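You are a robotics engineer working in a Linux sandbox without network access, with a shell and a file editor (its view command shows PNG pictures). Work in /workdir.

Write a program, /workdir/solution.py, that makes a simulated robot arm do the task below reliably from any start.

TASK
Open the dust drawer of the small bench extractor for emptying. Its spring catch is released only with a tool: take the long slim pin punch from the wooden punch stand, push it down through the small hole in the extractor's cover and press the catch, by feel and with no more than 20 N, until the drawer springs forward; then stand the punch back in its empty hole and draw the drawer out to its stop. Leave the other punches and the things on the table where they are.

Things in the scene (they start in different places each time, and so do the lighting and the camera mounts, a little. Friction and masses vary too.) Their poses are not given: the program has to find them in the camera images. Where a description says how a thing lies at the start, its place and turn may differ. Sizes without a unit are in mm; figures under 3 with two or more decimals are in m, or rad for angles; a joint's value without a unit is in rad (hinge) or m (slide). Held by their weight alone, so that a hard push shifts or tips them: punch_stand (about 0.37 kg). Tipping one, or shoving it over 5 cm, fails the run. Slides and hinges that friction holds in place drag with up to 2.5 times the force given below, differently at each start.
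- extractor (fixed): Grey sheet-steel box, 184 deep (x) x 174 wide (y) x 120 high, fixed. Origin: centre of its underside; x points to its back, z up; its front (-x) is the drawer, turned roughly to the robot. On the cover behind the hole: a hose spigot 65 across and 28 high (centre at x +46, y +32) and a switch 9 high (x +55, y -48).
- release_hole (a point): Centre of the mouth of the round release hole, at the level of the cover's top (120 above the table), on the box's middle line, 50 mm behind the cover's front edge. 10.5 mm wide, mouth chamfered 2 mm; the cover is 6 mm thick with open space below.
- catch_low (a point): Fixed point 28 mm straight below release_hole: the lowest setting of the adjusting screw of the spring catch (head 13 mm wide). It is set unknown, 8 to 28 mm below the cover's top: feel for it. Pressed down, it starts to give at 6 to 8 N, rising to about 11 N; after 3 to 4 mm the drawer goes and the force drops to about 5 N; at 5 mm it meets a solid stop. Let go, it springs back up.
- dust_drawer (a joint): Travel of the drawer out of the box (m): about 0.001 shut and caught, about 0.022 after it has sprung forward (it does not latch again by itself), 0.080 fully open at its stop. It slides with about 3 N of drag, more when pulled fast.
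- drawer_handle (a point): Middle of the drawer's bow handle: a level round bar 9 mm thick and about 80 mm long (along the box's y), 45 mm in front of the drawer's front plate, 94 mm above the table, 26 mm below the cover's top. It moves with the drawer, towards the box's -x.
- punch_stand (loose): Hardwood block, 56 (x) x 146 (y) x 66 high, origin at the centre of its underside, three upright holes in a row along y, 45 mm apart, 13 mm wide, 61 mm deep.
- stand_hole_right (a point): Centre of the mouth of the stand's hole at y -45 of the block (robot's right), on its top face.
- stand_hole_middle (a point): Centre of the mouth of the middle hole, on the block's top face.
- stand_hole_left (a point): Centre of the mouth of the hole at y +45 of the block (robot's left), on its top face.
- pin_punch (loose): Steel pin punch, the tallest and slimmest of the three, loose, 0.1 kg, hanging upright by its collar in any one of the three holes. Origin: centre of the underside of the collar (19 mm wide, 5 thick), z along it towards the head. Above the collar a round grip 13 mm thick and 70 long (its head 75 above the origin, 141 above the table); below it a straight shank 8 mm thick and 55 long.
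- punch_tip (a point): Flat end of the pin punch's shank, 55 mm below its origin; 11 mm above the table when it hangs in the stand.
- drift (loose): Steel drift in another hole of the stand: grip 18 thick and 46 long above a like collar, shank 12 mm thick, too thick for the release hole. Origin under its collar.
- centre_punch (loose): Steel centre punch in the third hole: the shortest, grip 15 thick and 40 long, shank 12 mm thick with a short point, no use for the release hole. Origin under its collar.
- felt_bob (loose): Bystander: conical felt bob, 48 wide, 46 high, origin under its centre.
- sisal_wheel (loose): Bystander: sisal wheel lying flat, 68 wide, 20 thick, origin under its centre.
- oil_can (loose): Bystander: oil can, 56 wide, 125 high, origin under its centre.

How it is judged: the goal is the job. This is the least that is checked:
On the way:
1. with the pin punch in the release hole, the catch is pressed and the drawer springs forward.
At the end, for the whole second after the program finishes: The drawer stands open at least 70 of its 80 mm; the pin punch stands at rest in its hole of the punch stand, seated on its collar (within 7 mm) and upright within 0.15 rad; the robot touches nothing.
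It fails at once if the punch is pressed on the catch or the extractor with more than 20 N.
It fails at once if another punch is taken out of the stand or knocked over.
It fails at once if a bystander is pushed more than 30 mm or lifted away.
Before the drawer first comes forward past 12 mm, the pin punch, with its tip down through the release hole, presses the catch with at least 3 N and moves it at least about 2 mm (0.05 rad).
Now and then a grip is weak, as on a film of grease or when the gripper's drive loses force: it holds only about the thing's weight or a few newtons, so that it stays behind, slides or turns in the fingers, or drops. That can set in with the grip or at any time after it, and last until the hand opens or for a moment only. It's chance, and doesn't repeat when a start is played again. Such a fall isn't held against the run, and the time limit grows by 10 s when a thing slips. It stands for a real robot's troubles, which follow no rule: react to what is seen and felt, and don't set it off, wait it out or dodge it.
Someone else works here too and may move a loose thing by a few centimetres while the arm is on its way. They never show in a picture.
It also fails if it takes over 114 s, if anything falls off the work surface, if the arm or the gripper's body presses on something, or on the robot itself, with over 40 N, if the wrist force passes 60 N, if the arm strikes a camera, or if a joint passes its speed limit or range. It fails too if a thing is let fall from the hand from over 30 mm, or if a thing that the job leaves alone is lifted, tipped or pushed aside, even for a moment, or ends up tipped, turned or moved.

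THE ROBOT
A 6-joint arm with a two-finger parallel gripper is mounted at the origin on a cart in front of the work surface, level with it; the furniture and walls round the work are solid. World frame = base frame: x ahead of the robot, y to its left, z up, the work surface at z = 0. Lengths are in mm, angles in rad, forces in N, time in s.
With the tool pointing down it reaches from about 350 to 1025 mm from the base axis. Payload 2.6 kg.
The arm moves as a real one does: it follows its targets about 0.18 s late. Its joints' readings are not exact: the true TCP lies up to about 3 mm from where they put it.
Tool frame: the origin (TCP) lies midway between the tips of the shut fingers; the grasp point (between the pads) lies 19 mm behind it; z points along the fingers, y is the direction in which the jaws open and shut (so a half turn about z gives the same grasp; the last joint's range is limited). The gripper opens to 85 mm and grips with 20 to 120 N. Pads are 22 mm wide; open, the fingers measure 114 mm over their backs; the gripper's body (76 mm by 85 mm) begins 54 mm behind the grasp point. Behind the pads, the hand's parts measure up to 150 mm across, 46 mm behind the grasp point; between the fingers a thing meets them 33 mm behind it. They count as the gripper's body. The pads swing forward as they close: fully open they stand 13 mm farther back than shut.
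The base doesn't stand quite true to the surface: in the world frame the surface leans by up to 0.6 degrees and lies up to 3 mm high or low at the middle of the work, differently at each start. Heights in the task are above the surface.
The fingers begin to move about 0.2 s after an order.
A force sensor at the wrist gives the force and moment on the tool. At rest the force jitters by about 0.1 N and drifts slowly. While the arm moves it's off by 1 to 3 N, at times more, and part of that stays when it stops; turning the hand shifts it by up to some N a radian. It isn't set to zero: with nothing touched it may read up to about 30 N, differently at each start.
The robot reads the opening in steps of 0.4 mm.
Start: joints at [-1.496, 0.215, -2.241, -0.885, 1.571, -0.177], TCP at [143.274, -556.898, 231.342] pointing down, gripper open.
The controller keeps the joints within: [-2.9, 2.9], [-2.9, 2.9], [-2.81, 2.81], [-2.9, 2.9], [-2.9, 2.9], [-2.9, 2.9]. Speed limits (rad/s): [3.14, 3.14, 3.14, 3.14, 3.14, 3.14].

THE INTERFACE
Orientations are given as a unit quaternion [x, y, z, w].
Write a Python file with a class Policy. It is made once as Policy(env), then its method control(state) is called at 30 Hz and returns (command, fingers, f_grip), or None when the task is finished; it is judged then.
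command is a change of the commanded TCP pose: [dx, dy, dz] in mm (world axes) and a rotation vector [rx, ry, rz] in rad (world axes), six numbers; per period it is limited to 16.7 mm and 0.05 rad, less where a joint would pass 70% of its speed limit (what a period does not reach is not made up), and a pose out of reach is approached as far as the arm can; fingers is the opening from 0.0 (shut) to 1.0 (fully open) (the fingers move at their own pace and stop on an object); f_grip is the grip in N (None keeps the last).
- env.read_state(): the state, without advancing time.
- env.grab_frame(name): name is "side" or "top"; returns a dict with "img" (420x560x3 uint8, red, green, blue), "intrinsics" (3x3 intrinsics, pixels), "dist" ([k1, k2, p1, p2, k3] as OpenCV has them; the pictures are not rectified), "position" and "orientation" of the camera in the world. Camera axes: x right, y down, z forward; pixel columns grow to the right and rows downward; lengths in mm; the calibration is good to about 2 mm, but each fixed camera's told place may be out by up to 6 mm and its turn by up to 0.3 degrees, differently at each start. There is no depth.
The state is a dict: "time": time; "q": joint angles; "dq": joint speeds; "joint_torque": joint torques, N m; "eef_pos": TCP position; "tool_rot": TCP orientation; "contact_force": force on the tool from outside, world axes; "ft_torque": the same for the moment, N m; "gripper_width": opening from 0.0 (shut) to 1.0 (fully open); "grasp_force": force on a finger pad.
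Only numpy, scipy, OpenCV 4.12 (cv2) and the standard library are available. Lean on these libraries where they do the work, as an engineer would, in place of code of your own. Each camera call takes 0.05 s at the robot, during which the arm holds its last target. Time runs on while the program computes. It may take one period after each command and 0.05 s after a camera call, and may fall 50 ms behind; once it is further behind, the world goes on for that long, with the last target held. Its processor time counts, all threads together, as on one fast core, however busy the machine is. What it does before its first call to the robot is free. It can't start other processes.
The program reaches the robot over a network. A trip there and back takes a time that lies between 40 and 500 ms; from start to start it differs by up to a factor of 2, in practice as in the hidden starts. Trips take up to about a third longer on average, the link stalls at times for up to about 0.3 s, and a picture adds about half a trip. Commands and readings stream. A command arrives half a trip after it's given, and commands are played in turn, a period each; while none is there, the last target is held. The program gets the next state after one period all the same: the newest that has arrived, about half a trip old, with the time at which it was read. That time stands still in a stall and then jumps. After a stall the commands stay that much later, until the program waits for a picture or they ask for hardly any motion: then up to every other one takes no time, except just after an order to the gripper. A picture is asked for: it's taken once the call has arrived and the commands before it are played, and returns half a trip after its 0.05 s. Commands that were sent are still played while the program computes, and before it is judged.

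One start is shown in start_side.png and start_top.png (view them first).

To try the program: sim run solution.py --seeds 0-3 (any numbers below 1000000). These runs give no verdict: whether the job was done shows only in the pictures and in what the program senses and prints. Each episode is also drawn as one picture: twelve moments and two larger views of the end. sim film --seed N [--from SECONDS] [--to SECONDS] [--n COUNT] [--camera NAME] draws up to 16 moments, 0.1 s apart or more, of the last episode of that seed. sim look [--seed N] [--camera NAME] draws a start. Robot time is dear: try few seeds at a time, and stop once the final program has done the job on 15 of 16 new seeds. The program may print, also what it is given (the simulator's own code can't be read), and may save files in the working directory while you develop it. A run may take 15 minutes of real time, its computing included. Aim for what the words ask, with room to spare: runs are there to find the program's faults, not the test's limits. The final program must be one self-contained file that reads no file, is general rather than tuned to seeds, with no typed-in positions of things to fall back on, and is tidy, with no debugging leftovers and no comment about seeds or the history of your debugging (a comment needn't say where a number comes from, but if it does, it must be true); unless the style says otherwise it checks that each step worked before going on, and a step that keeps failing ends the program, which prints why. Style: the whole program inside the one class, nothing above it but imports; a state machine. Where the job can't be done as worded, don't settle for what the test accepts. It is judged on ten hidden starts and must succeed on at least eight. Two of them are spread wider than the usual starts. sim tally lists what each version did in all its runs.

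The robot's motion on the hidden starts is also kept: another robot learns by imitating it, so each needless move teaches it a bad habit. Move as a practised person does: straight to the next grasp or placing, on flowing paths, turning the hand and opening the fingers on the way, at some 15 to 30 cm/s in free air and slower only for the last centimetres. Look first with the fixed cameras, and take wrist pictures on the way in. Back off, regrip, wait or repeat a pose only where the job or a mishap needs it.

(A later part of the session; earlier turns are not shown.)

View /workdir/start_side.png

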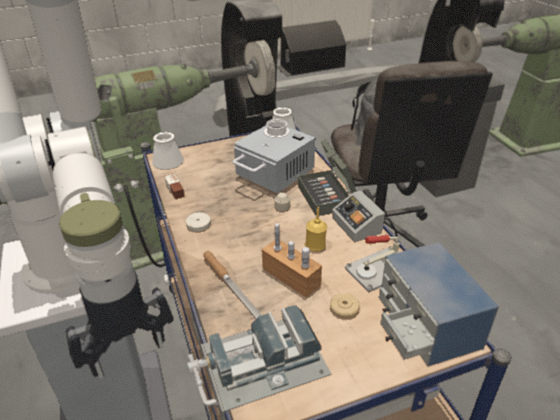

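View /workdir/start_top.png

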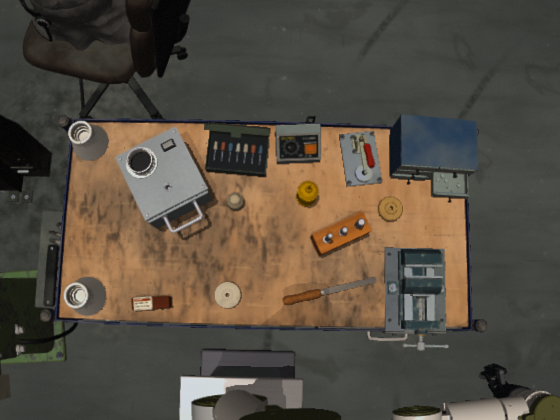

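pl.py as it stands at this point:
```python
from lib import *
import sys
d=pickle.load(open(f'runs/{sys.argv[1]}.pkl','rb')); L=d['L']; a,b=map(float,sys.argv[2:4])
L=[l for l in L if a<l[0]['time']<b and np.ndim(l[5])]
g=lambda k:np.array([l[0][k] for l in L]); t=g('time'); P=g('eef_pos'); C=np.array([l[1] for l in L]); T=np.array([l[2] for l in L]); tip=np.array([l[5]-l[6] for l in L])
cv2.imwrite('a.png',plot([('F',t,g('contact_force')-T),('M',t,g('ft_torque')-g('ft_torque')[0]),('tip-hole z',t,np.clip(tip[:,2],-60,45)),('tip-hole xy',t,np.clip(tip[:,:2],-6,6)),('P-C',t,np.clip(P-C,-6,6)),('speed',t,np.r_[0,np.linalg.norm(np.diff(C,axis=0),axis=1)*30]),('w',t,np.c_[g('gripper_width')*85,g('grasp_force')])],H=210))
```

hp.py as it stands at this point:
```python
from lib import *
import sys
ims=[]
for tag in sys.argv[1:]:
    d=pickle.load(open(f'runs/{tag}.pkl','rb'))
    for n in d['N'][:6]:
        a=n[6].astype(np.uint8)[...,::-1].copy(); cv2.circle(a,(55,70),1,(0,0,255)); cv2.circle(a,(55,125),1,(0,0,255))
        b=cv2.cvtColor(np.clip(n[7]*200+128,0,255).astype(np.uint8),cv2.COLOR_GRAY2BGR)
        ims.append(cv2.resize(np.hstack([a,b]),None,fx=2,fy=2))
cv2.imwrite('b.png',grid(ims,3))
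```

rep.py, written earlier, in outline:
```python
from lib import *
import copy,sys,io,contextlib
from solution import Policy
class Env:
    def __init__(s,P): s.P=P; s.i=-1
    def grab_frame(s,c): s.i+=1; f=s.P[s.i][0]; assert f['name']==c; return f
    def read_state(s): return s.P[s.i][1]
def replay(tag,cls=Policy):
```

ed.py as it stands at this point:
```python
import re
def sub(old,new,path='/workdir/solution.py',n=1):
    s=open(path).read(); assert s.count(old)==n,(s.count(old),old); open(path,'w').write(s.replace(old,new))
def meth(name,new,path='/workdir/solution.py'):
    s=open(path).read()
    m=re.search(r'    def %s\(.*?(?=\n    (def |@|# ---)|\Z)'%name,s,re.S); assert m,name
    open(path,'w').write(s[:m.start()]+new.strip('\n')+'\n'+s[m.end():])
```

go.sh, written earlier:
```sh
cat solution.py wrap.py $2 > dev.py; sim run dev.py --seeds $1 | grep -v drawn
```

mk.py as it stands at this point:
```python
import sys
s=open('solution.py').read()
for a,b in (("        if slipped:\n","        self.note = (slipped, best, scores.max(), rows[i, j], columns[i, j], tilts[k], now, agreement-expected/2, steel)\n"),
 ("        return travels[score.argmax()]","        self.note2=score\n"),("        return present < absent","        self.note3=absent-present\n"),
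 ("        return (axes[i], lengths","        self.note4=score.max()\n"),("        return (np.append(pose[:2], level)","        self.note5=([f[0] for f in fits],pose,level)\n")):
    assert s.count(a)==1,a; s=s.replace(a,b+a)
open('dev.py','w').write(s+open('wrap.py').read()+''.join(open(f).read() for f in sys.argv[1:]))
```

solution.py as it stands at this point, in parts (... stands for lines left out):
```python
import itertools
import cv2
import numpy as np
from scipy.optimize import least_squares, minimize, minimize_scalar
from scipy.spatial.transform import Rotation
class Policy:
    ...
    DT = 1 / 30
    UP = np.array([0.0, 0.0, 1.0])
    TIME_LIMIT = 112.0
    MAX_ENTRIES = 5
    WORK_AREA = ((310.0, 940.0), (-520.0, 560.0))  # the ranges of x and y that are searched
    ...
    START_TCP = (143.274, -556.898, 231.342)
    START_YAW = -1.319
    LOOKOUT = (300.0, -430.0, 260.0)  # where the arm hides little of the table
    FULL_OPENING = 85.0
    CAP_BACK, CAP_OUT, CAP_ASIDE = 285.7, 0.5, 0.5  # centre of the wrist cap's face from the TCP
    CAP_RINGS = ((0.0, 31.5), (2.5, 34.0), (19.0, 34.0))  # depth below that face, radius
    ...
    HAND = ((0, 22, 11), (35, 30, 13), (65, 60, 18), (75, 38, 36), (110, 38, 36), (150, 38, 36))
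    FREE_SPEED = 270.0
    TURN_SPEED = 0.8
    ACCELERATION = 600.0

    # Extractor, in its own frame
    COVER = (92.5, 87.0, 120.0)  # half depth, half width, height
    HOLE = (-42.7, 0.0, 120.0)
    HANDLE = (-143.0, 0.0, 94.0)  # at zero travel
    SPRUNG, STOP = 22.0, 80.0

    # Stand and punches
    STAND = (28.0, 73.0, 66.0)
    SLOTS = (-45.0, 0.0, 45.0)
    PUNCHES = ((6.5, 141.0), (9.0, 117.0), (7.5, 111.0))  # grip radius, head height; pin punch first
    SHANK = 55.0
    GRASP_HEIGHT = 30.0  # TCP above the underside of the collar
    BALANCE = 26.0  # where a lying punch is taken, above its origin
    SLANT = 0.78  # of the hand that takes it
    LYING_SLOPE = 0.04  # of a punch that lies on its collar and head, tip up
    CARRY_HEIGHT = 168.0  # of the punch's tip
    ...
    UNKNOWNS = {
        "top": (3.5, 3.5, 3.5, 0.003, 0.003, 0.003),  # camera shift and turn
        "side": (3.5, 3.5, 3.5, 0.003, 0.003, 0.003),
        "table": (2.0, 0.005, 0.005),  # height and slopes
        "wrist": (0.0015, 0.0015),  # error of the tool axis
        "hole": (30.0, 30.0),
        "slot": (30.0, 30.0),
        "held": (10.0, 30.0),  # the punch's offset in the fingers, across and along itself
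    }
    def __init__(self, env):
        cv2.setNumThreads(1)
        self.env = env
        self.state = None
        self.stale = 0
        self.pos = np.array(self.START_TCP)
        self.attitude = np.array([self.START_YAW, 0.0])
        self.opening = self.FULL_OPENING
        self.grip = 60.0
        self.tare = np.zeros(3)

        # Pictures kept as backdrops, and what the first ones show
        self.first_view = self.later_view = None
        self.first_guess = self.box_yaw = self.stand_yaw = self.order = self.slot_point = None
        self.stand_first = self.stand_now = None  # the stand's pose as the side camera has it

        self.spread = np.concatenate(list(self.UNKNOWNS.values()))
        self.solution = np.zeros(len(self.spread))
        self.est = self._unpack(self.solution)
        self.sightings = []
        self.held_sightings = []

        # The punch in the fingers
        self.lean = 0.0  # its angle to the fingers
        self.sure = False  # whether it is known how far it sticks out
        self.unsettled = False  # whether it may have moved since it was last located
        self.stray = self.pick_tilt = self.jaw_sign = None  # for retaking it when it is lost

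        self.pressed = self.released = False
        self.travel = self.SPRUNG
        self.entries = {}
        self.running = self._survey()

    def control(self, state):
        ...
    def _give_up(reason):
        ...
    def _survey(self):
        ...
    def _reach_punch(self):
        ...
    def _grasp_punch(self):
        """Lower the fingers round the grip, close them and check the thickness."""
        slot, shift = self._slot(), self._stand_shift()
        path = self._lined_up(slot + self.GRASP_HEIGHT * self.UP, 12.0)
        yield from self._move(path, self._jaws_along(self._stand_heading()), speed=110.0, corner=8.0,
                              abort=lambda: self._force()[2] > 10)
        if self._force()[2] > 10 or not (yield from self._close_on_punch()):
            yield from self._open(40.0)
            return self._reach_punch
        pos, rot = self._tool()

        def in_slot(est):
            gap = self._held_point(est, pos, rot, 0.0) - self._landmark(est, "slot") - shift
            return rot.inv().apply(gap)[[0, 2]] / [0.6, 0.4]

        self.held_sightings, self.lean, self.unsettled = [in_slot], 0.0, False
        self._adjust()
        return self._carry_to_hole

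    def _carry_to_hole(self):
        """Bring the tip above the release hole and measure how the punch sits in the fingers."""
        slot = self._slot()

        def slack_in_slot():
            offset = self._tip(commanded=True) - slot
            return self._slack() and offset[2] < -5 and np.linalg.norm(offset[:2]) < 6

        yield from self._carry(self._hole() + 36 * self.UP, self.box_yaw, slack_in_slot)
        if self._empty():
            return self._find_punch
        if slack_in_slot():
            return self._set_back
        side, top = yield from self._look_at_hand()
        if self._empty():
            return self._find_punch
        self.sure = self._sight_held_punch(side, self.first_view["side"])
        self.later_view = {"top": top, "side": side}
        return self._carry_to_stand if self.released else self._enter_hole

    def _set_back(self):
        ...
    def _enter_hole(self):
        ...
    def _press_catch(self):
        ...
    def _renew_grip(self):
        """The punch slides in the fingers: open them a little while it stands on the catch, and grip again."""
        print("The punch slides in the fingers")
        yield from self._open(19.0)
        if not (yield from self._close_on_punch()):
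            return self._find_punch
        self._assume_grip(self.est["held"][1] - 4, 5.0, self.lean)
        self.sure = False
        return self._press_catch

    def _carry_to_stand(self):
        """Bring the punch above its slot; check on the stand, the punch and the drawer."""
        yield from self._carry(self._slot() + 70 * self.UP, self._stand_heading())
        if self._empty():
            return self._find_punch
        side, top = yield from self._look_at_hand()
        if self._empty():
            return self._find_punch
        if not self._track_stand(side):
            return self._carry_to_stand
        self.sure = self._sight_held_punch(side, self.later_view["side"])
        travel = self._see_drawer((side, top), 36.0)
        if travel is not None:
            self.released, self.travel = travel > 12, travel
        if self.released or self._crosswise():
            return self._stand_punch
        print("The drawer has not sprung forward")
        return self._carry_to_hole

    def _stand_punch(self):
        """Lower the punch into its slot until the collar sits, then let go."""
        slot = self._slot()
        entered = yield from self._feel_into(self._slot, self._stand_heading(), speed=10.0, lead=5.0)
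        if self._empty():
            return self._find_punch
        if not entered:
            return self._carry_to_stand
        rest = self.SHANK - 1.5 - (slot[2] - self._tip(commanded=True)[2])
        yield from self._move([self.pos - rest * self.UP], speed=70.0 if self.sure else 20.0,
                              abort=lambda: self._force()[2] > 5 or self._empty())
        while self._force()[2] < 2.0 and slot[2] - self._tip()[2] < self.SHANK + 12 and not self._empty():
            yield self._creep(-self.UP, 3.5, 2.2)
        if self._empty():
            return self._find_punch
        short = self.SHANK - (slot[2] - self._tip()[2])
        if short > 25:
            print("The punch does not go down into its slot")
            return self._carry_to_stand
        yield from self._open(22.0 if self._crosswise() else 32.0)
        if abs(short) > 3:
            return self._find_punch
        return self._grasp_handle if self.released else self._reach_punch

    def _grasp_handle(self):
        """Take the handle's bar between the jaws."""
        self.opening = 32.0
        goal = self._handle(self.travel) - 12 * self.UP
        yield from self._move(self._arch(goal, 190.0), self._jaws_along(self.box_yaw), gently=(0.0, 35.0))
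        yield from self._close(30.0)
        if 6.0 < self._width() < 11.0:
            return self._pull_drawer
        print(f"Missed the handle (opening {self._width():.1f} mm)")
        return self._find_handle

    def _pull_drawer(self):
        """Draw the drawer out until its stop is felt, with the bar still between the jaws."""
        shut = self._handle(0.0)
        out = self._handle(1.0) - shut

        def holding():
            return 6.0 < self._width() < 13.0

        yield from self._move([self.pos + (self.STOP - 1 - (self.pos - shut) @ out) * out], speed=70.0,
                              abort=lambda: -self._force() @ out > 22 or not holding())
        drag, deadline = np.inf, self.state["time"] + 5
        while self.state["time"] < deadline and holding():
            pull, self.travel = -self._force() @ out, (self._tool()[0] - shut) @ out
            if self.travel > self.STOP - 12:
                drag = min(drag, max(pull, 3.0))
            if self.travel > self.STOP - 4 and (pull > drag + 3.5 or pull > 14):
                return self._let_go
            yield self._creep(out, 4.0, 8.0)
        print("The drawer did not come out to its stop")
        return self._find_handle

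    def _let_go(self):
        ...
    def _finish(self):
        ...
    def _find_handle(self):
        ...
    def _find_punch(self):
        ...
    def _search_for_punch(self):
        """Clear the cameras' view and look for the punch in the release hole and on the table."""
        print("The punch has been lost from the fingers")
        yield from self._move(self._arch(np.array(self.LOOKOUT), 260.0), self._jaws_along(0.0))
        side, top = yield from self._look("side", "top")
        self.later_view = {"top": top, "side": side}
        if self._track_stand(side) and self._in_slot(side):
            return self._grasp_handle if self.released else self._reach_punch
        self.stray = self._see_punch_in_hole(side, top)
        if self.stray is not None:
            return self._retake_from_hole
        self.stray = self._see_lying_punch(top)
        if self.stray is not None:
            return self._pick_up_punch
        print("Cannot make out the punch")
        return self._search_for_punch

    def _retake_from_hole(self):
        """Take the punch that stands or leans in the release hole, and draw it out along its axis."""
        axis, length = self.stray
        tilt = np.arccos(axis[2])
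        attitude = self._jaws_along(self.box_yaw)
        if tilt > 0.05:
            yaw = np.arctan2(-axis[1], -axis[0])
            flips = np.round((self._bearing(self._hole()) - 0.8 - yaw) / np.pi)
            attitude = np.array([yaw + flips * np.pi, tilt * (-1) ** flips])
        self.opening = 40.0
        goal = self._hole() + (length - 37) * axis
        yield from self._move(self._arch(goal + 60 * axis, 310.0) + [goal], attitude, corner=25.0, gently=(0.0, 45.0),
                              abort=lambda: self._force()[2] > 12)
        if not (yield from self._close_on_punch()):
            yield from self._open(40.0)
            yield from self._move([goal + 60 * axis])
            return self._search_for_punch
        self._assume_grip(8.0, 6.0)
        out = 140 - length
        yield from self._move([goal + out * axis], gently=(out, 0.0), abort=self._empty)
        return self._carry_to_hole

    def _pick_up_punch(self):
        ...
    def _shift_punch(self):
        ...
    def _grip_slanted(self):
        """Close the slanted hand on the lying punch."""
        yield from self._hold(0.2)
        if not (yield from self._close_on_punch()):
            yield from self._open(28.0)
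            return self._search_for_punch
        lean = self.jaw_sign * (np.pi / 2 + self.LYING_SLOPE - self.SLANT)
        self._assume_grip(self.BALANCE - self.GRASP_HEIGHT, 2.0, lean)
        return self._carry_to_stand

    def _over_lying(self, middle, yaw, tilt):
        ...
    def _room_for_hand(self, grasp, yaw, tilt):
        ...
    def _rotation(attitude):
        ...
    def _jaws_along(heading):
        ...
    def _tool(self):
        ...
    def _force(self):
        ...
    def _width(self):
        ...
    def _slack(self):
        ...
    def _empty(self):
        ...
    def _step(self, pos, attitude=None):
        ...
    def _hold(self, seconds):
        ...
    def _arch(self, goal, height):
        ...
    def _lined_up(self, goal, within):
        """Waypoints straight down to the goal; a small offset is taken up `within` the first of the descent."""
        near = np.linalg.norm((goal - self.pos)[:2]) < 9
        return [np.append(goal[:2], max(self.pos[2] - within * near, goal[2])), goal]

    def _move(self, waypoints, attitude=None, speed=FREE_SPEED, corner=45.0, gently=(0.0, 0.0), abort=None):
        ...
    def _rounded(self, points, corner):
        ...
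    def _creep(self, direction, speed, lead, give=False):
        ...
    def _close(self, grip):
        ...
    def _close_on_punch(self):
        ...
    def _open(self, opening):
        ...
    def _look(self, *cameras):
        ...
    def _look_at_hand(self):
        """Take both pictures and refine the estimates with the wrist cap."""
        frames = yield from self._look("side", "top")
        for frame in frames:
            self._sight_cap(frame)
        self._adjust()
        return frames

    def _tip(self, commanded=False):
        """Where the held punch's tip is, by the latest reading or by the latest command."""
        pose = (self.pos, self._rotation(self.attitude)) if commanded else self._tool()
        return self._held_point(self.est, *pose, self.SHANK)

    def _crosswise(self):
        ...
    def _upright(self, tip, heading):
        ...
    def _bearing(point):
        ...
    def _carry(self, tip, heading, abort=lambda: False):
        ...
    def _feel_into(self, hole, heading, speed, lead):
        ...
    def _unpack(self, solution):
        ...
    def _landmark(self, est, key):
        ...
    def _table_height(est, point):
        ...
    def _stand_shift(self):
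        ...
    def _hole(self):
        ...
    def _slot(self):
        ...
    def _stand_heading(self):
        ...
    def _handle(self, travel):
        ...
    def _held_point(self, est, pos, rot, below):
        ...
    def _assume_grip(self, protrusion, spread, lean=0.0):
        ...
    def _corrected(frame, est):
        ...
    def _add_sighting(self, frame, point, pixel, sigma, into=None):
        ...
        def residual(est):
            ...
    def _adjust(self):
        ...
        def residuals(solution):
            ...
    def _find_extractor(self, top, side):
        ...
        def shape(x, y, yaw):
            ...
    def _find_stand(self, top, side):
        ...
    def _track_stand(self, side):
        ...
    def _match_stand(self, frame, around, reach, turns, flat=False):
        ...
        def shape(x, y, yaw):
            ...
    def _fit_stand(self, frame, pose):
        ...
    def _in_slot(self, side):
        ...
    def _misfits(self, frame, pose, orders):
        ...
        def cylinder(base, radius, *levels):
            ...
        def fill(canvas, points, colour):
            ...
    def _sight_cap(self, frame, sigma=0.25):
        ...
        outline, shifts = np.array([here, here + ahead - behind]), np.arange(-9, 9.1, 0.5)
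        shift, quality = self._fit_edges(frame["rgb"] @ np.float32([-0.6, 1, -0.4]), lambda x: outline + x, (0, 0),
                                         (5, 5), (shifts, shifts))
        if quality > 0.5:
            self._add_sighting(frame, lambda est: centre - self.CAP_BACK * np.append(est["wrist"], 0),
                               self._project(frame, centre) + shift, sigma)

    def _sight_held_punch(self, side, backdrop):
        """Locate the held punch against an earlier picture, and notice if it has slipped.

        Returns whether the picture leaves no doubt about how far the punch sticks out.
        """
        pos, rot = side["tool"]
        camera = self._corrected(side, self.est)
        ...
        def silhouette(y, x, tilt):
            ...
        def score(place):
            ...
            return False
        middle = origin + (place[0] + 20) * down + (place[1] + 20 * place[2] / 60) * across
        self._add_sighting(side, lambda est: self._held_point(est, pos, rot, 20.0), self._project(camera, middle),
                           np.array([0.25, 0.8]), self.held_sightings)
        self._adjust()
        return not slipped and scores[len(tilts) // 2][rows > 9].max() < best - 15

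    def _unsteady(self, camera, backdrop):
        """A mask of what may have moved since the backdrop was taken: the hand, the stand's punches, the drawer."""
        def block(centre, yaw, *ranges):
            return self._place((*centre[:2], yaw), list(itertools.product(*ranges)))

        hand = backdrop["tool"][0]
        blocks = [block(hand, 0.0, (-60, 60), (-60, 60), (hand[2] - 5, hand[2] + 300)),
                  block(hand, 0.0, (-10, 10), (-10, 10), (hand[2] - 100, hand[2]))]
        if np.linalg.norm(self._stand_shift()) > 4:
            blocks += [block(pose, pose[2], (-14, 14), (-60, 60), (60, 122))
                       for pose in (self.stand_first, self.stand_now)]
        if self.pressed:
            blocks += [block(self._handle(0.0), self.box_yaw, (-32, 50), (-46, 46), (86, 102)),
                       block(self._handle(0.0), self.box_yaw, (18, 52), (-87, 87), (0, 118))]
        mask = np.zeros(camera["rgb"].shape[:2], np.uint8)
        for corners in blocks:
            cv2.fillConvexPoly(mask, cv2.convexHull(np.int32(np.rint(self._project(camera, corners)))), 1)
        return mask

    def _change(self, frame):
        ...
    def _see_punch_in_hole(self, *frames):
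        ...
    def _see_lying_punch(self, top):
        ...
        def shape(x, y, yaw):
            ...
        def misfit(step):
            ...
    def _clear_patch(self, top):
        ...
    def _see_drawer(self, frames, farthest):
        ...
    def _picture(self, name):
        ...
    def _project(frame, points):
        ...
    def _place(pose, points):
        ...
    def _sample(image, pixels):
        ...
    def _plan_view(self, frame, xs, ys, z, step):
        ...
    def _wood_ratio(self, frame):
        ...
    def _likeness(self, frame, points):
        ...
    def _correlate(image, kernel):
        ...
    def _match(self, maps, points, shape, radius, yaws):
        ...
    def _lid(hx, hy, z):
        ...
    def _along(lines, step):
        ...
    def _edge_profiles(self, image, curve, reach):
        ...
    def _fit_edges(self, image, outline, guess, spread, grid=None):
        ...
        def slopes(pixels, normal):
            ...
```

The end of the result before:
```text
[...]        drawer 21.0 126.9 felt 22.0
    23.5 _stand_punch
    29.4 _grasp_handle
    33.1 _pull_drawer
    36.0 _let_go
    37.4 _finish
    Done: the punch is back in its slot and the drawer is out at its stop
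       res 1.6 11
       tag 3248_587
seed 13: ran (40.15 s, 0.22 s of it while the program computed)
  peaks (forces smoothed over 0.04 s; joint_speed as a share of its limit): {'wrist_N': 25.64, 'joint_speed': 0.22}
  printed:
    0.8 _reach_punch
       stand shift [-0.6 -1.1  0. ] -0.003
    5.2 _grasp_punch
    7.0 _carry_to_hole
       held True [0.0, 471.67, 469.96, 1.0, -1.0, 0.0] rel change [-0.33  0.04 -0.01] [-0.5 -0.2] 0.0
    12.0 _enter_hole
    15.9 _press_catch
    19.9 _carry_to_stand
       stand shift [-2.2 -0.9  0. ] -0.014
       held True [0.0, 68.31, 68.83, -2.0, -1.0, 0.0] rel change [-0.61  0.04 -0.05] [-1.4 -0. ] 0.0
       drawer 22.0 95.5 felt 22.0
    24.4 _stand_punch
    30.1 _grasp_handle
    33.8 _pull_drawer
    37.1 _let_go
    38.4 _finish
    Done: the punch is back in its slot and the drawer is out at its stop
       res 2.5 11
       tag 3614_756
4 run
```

```bash
cd /workdir; python3 pl.py 3248_587 18 39; mv a.png b.png; python3 pl.py 3518_668 5 56
```

View /workdir/b.png

View /workdir/a.png

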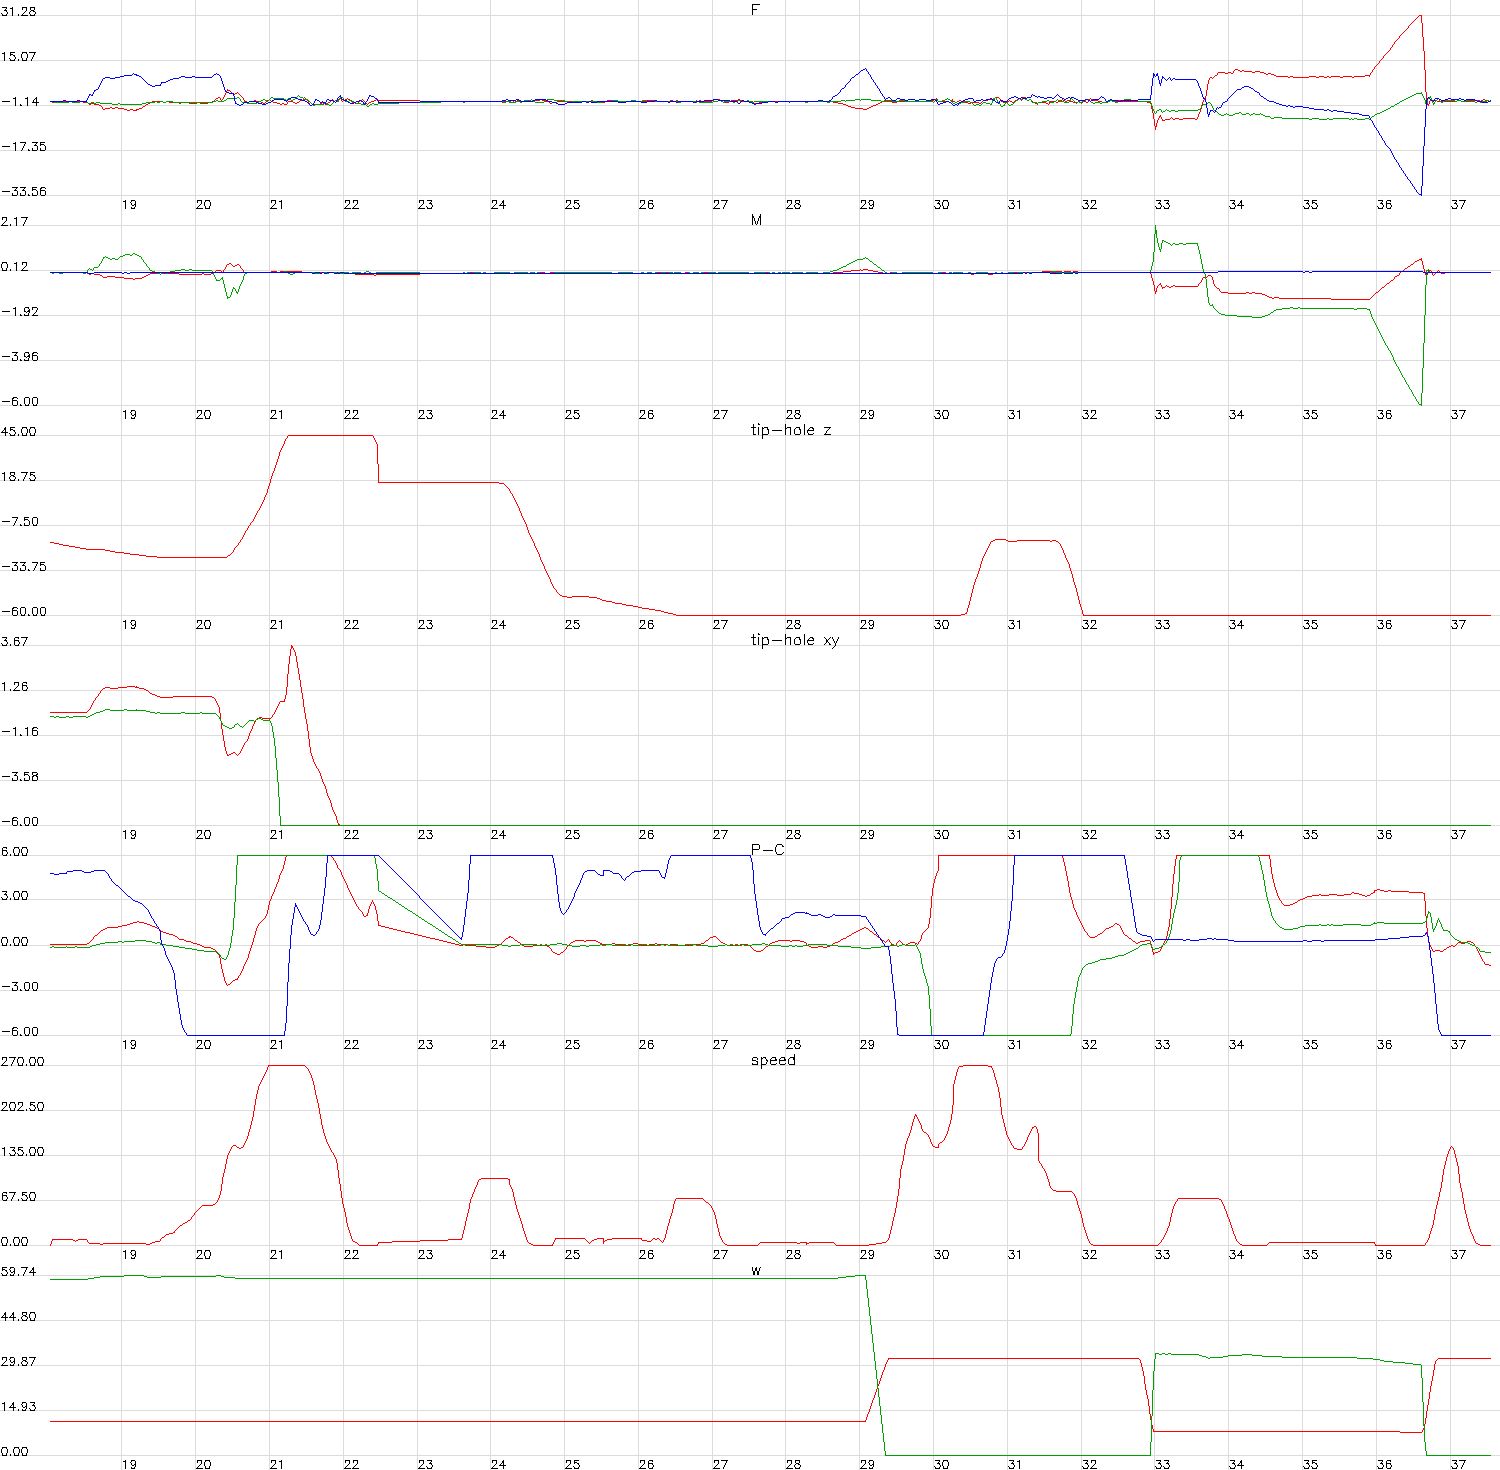

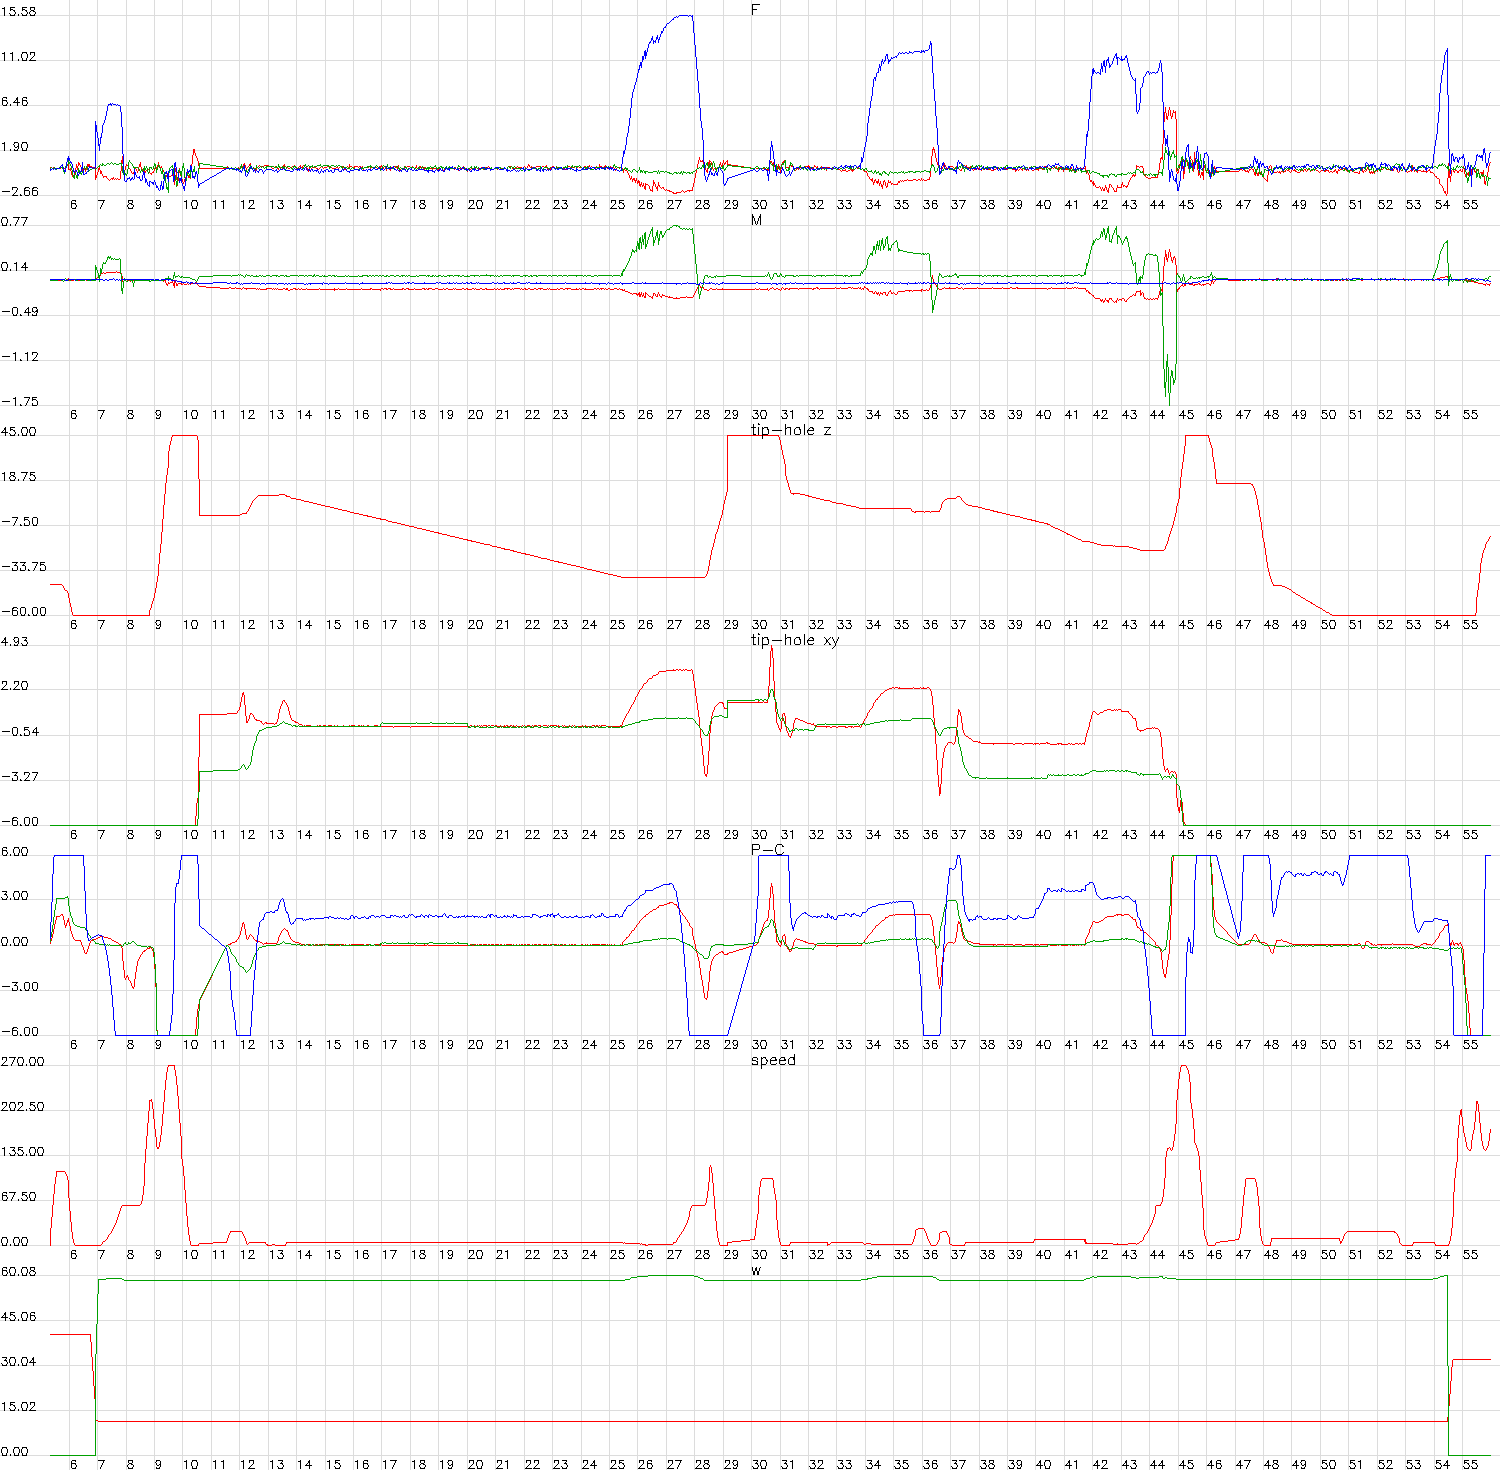

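```bash
cd /workdir; python3 hp.py 3518_668; cat > t15.py <<'EOF'
from rep import *
import glob
for fn in sorted(glob.glob('runs/*.pkl')):
    d=pickle.load(open(fn,'rb')); L=[l for l in d['L'] if l[3] in('_let_go',)]
    if not L: continue
    p=Policy(Env(d['P'])); p.control(d['P'][0][1]); p.est=d['est']; shut=p._handle(0.); out=p._handle(1.)-shut
    G=[l for l in d['L'] if l[3]=='_pull_drawer']
    print(fn,'grasp',((G[0][0]['eef_pos']-shut)@out).round(1),(G[0][0]['contact_force']-G[0][2]).round(0),'stop',((L[0][0]['eef_pos']-shut)@out).round(1),'cmd',((L[0][1]-shut)@out).round(1),max((np.linalg.norm(l[0]['contact_force']-l[2]).round(),tuple((l[0]['contact_force']-l[2]).round().tolist())) for l in L))
EOF
python3 t15.py
```

View /workdir/b.png

```text
runs/3248_587.pkl grasp 21.5 [-5. -3.  6.] stop 81.1 cmd 85.0 (np.float64(46.0), (31.0, 3.0, -33.0))
runs/3251_547.pkl grasp 20.0 [-4. -2.  6.] stop 78.8 cmd 82.5 (np.float64(30.0), (22.0, 0.0, -20.0))
runs/3298_699.pkl grasp 22.3 [-6. -3.  6.] stop 81.4 cmd 86.8 (np.float64(28.0), (24.0, 7.0, -12.0))
runs/3333_501.pkl grasp 22.3 [-3. -3.  5.] stop 81.3 cmd 86.4 (np.float64(31.0), (27.0, 5.0, -15.0))
runs/3366_575.pkl grasp 21.1 [-3. -1.  4.] stop 79.7 cmd 83.9 (np.float64(36.0), (27.0, -0.0, -23.0))
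runs/3404_681.pkl grasp 21.4 [-2.  1.  4.] stop 79.5 cmd 83.0 (np.float64(25.0), (19.0, 4.0, -16.0))
runs/3474_789.pkl grasp 22.5 [-7. -2.  8.] stop 83.1 cmd 88.1 (np.float64(28.0), (24.0, 4.0, -14.0))
runs/3477_584.pkl grasp 21.8 [-8. -4.  9.] stop 82.3 cmd 86.9 (np.float64(30.0), (26.0, 2.0, -14.0))
runs/3518_668.pkl grasp 23.2 [-5. -2.  7.] stop 82.3 cmd 87.3 (np.float64(28.0), (25.0, -1.0, -11.0))
runs/3614_756.pkl grasp 22.3 [-7. -2.  9.] stop 81.8 cmd 86.6 (np.float64(25.0), (24.0, 3.0, -7.0))
runs/3632_555.pkl grasp 22.5 [-1.  0.  4.] stop 80.8 cmd 86.6 (np.float64(29.0), (28.0, 2.0, -6.0))
```

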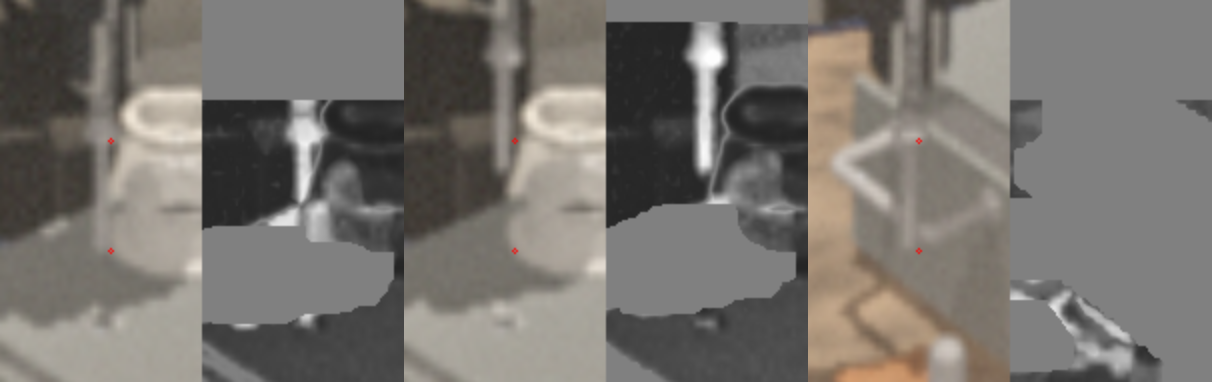

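```bash
cd /workdir; cat > e.py <<'EOF'
from ed import *
import re
sub("HANDLE = (-143.0,","HANDLE = (-144.0,")
sub("goal = self._handle(self.travel) - 12","goal = self._handle(self.travel + 0.5) - 12")
sub("(self.STOP - 1 - (self.pos","(self.STOP - (self.pos")
sub('''            if self.travel > self.STOP - 4 and (pull > drag + 3.5 or pull > 14):
                return self._let_go
            yield self._creep(out, 4.0, 8.0)''','''            if self.travel > self.STOP - 6 and pull > min(drag + 3.5, 14):
                return self._let_go
            if pull > 22:
                break
            yield self._creep(out, 2.0, 6.0)''')
sub('drag, deadline = np.inf, self.state["time"] + 5','drag, deadline = np.inf, self.state["time"] + 6')
sub('''        while self._force()[2] < 2.0 and slot[2] - self._tip()[2] < self.SHANK + 12 and not self._empty():
            yield self._creep(-self.UP, 3.5, 2.2)''','''        deepest = self.SHANK + (12 if self.sure else 45)
        while self._force()[2] < 2.0 and slot[2] - self._tip()[2] < deepest and not self._empty():
            yield self._creep(-self.UP, 3.5, 2.2)''')
sub('''        self.sure = self._sight_held_punch(side, self.first_view["side"])
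        self.later_view = {"top": top, "side": side}
''','''        self.later_view = {"top": top, "side": side}
        yield from self._check_grip(side, self.first_view["side"])
''')
sub('''        self.sure = self._sight_held_punch(side, self.later_view["side"])
''','''        yield from self._check_grip(side, self.later_view["side"])
''')
sub('''    def _tip(self''','''    def _check_grip(self, side, backdrop):
        """Update where the punch sits in the fingers.

        Shadows can mimic a longer punch, so a long slide is confirmed from higher up, against another backdrop.
        """
        seen = self._see_held_punch(side, backdrop)
        if seen["slipped"] and seen["slide"] > 9:
            yield from self._move([self.pos + 45 * self.UP])
            side, = yield from self._look("side")
            seen = self._see_held_punch(side, backdrop)
        if seen["slipped"]:
            print("The punch sits differently in the fingers")
            aside, spread = self.est["held"][0], self.play + 40 * abs(seen["turn"])
            self.held_sightings = [lambda est: (est["held"][:1] - aside) / spread]
            self.lean, self.unsettled = self.lean + seen["turn"], False
        if seen["pixel"] is not None:
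            self._add_sighting(side, lambda est: self._held_point(est, *side["tool"], 20.0), seen["pixel"],
                               np.array([0.25, 0.8]), self.held_sightings)
            self._adjust()
        self.sure = seen["plain"]

    def _tip(self''')
s=open('solution.py').read()
a=s.index("    def _sight_held_punch("); b=s.index("    def _unsteady(")
s=s[:a]+'''    def _see_held_punch(self, side, backdrop):
        """Locate the held punch against an earlier picture.

        Gives the pixel of the point 20 mm below its origin (None if it does not show); whether it has slipped,
        and by what slide and turn; and whether it is plain that it sticks out no farther than thought.
        """
        pos, rot = side["tool"]
        camera = self._corrected(side, self.est)
        origin = self._held_point(self.est, pos, rot, 0.0)
        down = self._held_point(self.est, pos, rot, 1.0) - origin
        across = np.cross(down, origin - camera["position"])
        across /= np.linalg.norm(across)
        rows, columns = np.mgrid[-70:121:1.0, -50:51:1.0]
        points = origin + rows[..., None] * down + columns[..., None] * across
        agreement, expected = self._steel_evidence(camera, backdrop, points, (abs(columns) <= 2) & (rows < 20))
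        tilt_cost = 3.5  # per degree

        def score(place):
            cover = self._silhouette(rows - place[0], columns - place[1], place[2])
            return (cover * (2 * agreement - cover * expected)).sum() - tilt_cost * abs(place[2])

        tilts = np.arange(-15, 16, 3.0)
        covers = [self._silhouette(*np.mgrid[-66:67:1.0, -30:31:1.0], tilt) for tilt in tilts]
        scores = np.array([self._correlate(agreement, 2 * cover) - self._correlate(expected, cover ** 2)
                           - tilt_cost * abs(tilt) for cover, tilt in zip(covers, tilts)])
        protrusion = self.est["held"][1] + rows
        scores *= (protrusion > -20) & (protrusion < 45) & (rows > -50) & (abs(columns) < 22)
        k, i, j = np.unravel_index(scores.argmax(), scores.shape)
        aside = minimize_scalar(lambda x: -score((0, x, 0)), bounds=(-4, 4), options={"xatol": 0.05})
        place, in_place = np.array([0, aside.x, 0]), -aside.fun
        slipped = scores.max() > max(0 if self.unsettled else 1.03 * in_place + 16, 100)
        if slipped:
            place = np.array([rows[i, j], columns[i, j], tilts[k]])
            place = minimize(lambda p: -score(p), place, method="Nelder-Mead", options={
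                "initial_simplex": place + np.eye(4, 3), "xatol": 0.1, "fatol": 0.1, "maxfev": 70}).x
        slide, shift, tilt = place * [1, 1, np.pi / 180]
        seen_share = rot.apply([np.cos(self.lean), 0, -np.sin(self.lean)]) @ across
        pixel = self._project(camera, origin + (slide + 20) * down + (shift + 20 * tilt) * across)
        shows = slipped or in_place > 60
        return {"pixel": pixel if shows else None, "slipped": slipped, "slide": slide,
                "turn": tilt * seen_share / (seen_share ** 2 + 0.06),
                "plain": shows and not slipped and scores[len(tilts) // 2][rows > 9].max() < in_place - 15}

    def _steel_evidence(self, camera, backdrop, points, on_punch):
        """Take each point's pixel as a mix of steel and backdrop.

        Returns how far it has changed towards steel, and how far it would under solid steel.
        Fingers, broad shadows and moved things count for nothing.
        """
        pos, rot = camera["tool"]
        pixels = self._project(camera, points)
        now, before = self._sample(camera["rgb"], pixels), self._sample(backdrop["rgb"], pixels)
        before *= np.median((now + 1) / (before + 1))
        clear = (points - pos) @ rot.apply(self.UP) > 9
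        steel = np.median(now[clear & on_punch], 0)
        changed = np.uint8(abs(now - before).sum(2) > 0.15 * before.sum(2) + 10)
        broad = cv2.dilate(cv2.morphologyEx(changed, cv2.MORPH_OPEN, np.ones((5, 29))), np.ones((9, 9)))
        clear &= (broad == 0) & (self._sample(self._unsteady(camera, backdrop), pixels) == 0)
        contrast = ((steel - before) ** 2).sum(2)
        weight = clear / (contrast + 45.0 ** 2)
        return weight * np.clip(((now - before) * (steel - before)).sum(2), 0, 1.2 * contrast), weight * contrast

    def _silhouette(self, y, x, degrees):
        """The blurred outline of grip, collar and shank, with the punch's origin at zero and y towards its tip."""
        c, s = np.cos(np.radians(degrees)), np.sin(np.radians(degrees))
        along, off = y * c + x * s, abs(x * c - y * s)
        outside = np.minimum(np.maximum(off - np.where(along < 0, 6.5, 4.0), along - self.SHANK - 2),
                             6 * (np.hypot(off / 10, (along + 2.5) / 7) - 1))
        return 0.5 - 0.5 * np.tanh(outside / 2.6)

'''+s[b:]
open('solution.py','w').write(s)
sub("self.held_sightings, self.lean, self.unsettled = [in_slot], 0.0, False","self.held_sightings, self.lean, self.play, self.unsettled = [in_slot], 0.0, 1.0, False")
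meth('_assume_grip','''
    def _assume_grip(self, held, spread, lean=0.0):
        """Start afresh from a guess of the punch's offset in the fingers."""
        self.held_sightings = [lambda est: (est["held"] - held) / spread]
        self.lean, self.play, self.unsettled = lean, spread[0], True
        self._adjust()
''')
sub('self._assume_grip(self.est["held"][1] - 4, 5.0, self.lean)','self._assume_grip(self.est["held"] - [0, 4], (1.5, 5.0), self.lean)')
sub("self._assume_grip(8.0, 6.0)","self._assume_grip((0.0, 8.0), (5.0, 6.0))")
sub("self._assume_grip(self.BALANCE - self.GRASP_HEIGHT, 2.0, lean)","self._assume_grip((0.0, self.BALANCE - self.GRASP_HEIGHT), (2.0, 2.0), lean)")
sub("        self.sure = False  # whether","        self.play = 1.0  # how far it may lie to the side of where it is thought to\n        self.sure = False  # whether")
sub('''        return [np.append(goal[:2], max(self.pos[2] - within * near, goal[2])), goal]''','''        return [np.append(goal[:2], max(self.pos[2] - within * near, goal[2])), goal]''')
sub('"        if slipped:\\n","        self.note = (slipped, best, scores.max(), rows[i, j], columns[i, j], tilts[k], now, agreement-expected/2, steel)\\n"','"        if slipped:\\n","        self.note = (slipped, in_place, scores.max(), rows[i, j], columns[i, j], tilts[k])\\n"','mk.py')
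meth('_sight_held_punch','''
    def _see_held_punch(s,side,b):
        r=super()._see_held_punch(side,b); print('   held',r['plain'],np.round(s.note,2).tolist()); return r
    def _check_grip(s,*a):
        t0=s._tip()-s._hole(); z=s._tool()[0]; yield from super()._check_grip(*a); print('   rel change',(s._tip()-s._hole()-t0-s._tool()[0]+z).round(2),s.est['held'].round(1),round(s.lean,3))
''','wrap.py')
EOF
cp wrap.py wrap.bak; python3 e.py; grep -c "def " wrap.py wrap.bak; awk 'length>120{print NR": "length}' solution.py; sh go.sh 10; sh go.sh 14-20
```

```text
wrap.py:11
wrap.bak:10
seed 10: ran (42.73 s, 0.33 s of it while the program computed)
  peaks (forces smoothed over 0.04 s; joint_speed as a share of its limit): {'wrist_N': 15.92, 'joint_speed': 0.25}
  printed:
    0.6 _reach_punch
       stand shift [0. 0. 0.] 0.0
    5.3 _grasp_punch
    7.1 _carry_to_hole
       held False [1.0, 407.54, 446.51, 40.0, 2.0, 0.0]
       held True [0.0, 579.67, 577.6, -1.0, 1.0, 0.0]
       rel change [ 0.28 -0.1   0.02] [ 0.2 -0.1] 0.0
    12.9 _enter_hole
    16.8 _press_catch
    21.0 _carry_to_stand
       stand shift [0. 0. 0.] 0.0
       held False [0.0, 0.0, 67.59, 39.0, -21.0, -6.0]
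       rel change [0. 0. 0.] [-0.   0.1] 0.0
       drawer 22.0 95.8 felt 22.0
    24.6 _stand_punch
    32.5 _grasp_handle
    35.5 _pull_drawer
    39.8 _let_go
    41.0 _finish
    Done: the punch is back in its slot and the drawer is out at its stop
       res 2.8 11
       tag 3518_668
1 run
seed 14: ran (38.48 s, 0.28 s of it while the program computed)
  peaks (forces smoothed over 0.04 s; joint_speed as a share of its limit): {'wrist_N': 18.45, 'joint_speed': 0.22}
  printed:
    0.7 _reach_punch
       stand shift [0. 0. 0.] 0.0
    4.8 _grasp_punch
    6.5 _carry_to_hole
       held True [0.0, 288.13, 289.77, 2.0, 0.0, 3.0]
       rel change [ 0.36 -0.04  0.03] [-0.1  0.3] 0.0
    11.1 _enter_hole
    14.6 _press_catch
    17.9 _carry_to_stand
       stand shift [0. 0. 0.] 0.0
       held False [0.0, -2.07, 2.34, -3.0, 1.0, 0.0]
       rel change [0. 0. 0.] [-0.3 -0.1] 0.0
       drawer 21.0 106.1 felt 22.0
    21.8 _stand_punch
    29.7 _grasp_handle
    33.1 _pull_drawer
    35.5 _let_go
    36.8 _finish
    Done: the punch is back in its slot and the drawer is out at its stop
       res 1.7 11
       tag 3229_568
seed 15: stopped at 33.15 s: the force at the wrist passed 60 N (33.15 s, 0.23 s of it while the program computed)
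  peaks (forces smoothed over 0.04 s; joint_speed as a share of its limit): {'wrist_N': 60.26, 'joint_speed': 0.3}
  printed:
    0.7 _reach_punch
       stand shift [0. 0. 0.] 0.0
    4.6 _grasp_punch
    6.3 _carry_to_hole
       held False [1.0, 491.56, 554.64, 8.0, 0.0, 0.0]
    The punch sits differently in the fingers
       rel change [-0.27  0.19 -7.39] [-0.4  7.2] 0.0
    11.6 _enter_hole
    18.1 _press_catch
    22.3 _carry_to_stand
       stand shift [0. 0. 0.] 0.0
       held False [1.0, 202.85, 245.98, -14.0, 0.0, 0.0]
    The punch sits differently in the fingers
       rel change [ 0.06  0.05 13.54] [-0.4 -6.3] 0.0
       drawer 22.0 87.2 felt 22.0
    26.7 _stand_punch
seed 16: ran (36.3 s, 0.2 s of it while the program computed)
  peaks (forces smoothed over 0.04 s; joint_speed as a share of its limit): {'wrist_N': 15.52, 'joint_speed': 0.24}
  printed:
    0.6 _reach_punch
       stand shift [0. 0. 0.] 0.0
    5.2 _grasp_punch
    6.8 _carry_to_hole
       held True [0.0, 498.21, 503.78, 3.0, -2.0, 0.0]
       rel change [-1.72  0.53 -0.06] [-1.3  1.1] 0.0
    11.0 _enter_hole
    14.4 _press_catch
    18.5 _carry_to_stand
       stand shift [0. 0. 0.] 0.0
       held True [0.0, 337.78, 337.59, 0.0, 1.0, 0.0]
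       rel change [ 0.56  0.02 -0.06] [-1.5  1.4] 0.0
       drawer 21.0 110.9 felt 22.0
    21.9 _stand_punch
    27.1 _grasp_handle
    30.3 _pull_drawer
    33.3 _let_go
    34.6 _finish
    Done: the punch is back in its slot and the drawer is out at its stop
       res 1.2 10
       tag 3291_568
seed 17: ran (37.15 s, 0.23 s of it while the program computed)
  peaks (forces smoothed over 0.04 s; joint_speed as a share of its limit): {'wrist_N': 16.54, 'joint_speed': 0.28}
  printed:
    0.6 _reach_punch
       stand shift [0. 0. 0.] 0.0
    4.4 _grasp_punch
    6.2 _carry_to_hole
       held True [0.0, 369.39, 367.35, 0.0, 1.0, 0.0]
       rel change [ 0.36 -0.06  0.04] [-0.1 -0.2] 0.0
    10.8 _enter_hole
    13.0 _press_catch
    18.2 _carry_to_stand
       stand shift [0. 0. 0.] 0.0
       held True [0.0, 178.91, 178.94, 1.0, 0.0, 0.0]
       rel change [0.02 0.   0.  ] [-0.1 -0.2] 0.0
       drawer 22.0 46.6 felt 22.0
    22.2 _stand_punch
    27.2 _grasp_handle
    31.0 _pull_drawer
    34.3 _let_go
    35.5 _finish
    Done: the punch is back in its slot and the drawer is out at its stop
       res 1.9 11
       tag 3471_606
seed 18: ran (36.58 s, 0.23 s of it while the program computed)
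  peaks (forces smoothed over 0.04 s; joint_speed as a share of its limit): {'wrist_N': 21.43, 'joint_speed': 0.22}
  printed:
    0.8 _reach_punch
       stand shift [0. 0. 0.] 0.0
    5.4 _grasp_punch
    7.2 _carry_to_hole
       held True [0.0, 457.06, 458.94, -2.0, 0.0, 0.0]
       rel change [-0.21  0.05 -0.01] [-0.8 -0.3] 0.0
    11.8 _enter_hole
    15.5 _press_catch
    18.1 _carry_to_stand
       stand shift [0. 0. 0.] 0.0
       held True [0.0, 342.08, 342.87, -1.0, 0.0, 0.0]
       rel change [-0.04  0.   -0.  ] [-0.9 -0.3] 0.0
       drawer 21.0 95.6 felt 22.0
    21.9 _stand_punch
    27.4 _grasp_handle
    30.9 _pull_drawer
    33.5 _let_go
    34.8 _finish
    Done: the punch is back in its slot and the drawer is out at its stop
       res 2.0 11
       tag 3123_720
seed 19: ran (40.23 s, 0.23 s of it while the program computed)
  peaks (forces smoothed over 0.04 s; joint_speed as a share of its limit): {'wrist_N': 16.08, 'joint_speed': 0.24}
  printed:
    0.7 _reach_punch
       stand shift [0. 0. 0.] 0.0
    4.7 _grasp_punch
    6.3 _carry_to_hole
       held True [0.0, 484.38, 482.85, 0.0, 1.0, 0.0]
       rel change [ 0.42 -0.12  0.04] [-0.3 -0.1] 0.0
    11.4 _enter_hole
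    15.0 _press_catch
    18.7 _carry_to_stand
       stand shift [0. 0. 0.] 0.0
       held False [1.0, 380.92, 482.35, 39.0, -2.0, -3.0]
       held True [0.0, 242.39, 244.37, 2.0, -1.0, 0.0]
       rel change [-0.46  0.07 -0.02] [-0.5 -0.4] 0.0
       drawer 21.0 84.7 felt 22.0
    24.6 _stand_punch
    30.2 _grasp_handle
    34.2 _pull_drawer
    37.3 _let_go
    38.5 _finish
    Done: the punch is back in its slot and the drawer is out at its stop
       res 2.1 11
       tag 3265_741
seed 20: ran (44.95 s, 0.21 s of it while the program computed)
  peaks (forces smoothed over 0.04 s; joint_speed as a share of its limit): {'wrist_N': 26.41, 'joint_speed': 0.2}
  printed:
    0.6 _reach_punch
       stand shift [0. 0. 0.] 0.0
    4.4 _grasp_punch
    6.1 _carry_to_hole
    The grip has gone slack
    7.3 _set_back
    12.2 _grasp_punch
    13.1 _carry_to_hole
       held True [0.0, 532.92, 533.47, 0.0, 3.0, 3.0]
       rel change [ 1.66 -0.34  0.08] [ 1.6 -0.8] 0.0
    18.3 _enter_hole
    21.4 _press_catch
    26.1 _carry_to_stand
       stand shift [0. 0. 0.] 0.0
       held True [0.0, 251.77, 250.58, 0.0, 0.0, 0.0]
       rel change [ 0.12 -0.01  0.03] [ 1.7 -1.1] 0.0
       drawer 20.0 47.1 felt 22.0
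    30.7 _stand_punch
    36.3 _grasp_handle
    40.5 _pull_drawer
    42.0 _let_go
    43.2 _finish
    Done: the punch is back in its slot and the drawer is out at its stop
       res 1.4 11
       tag 3512_423
7 run
```

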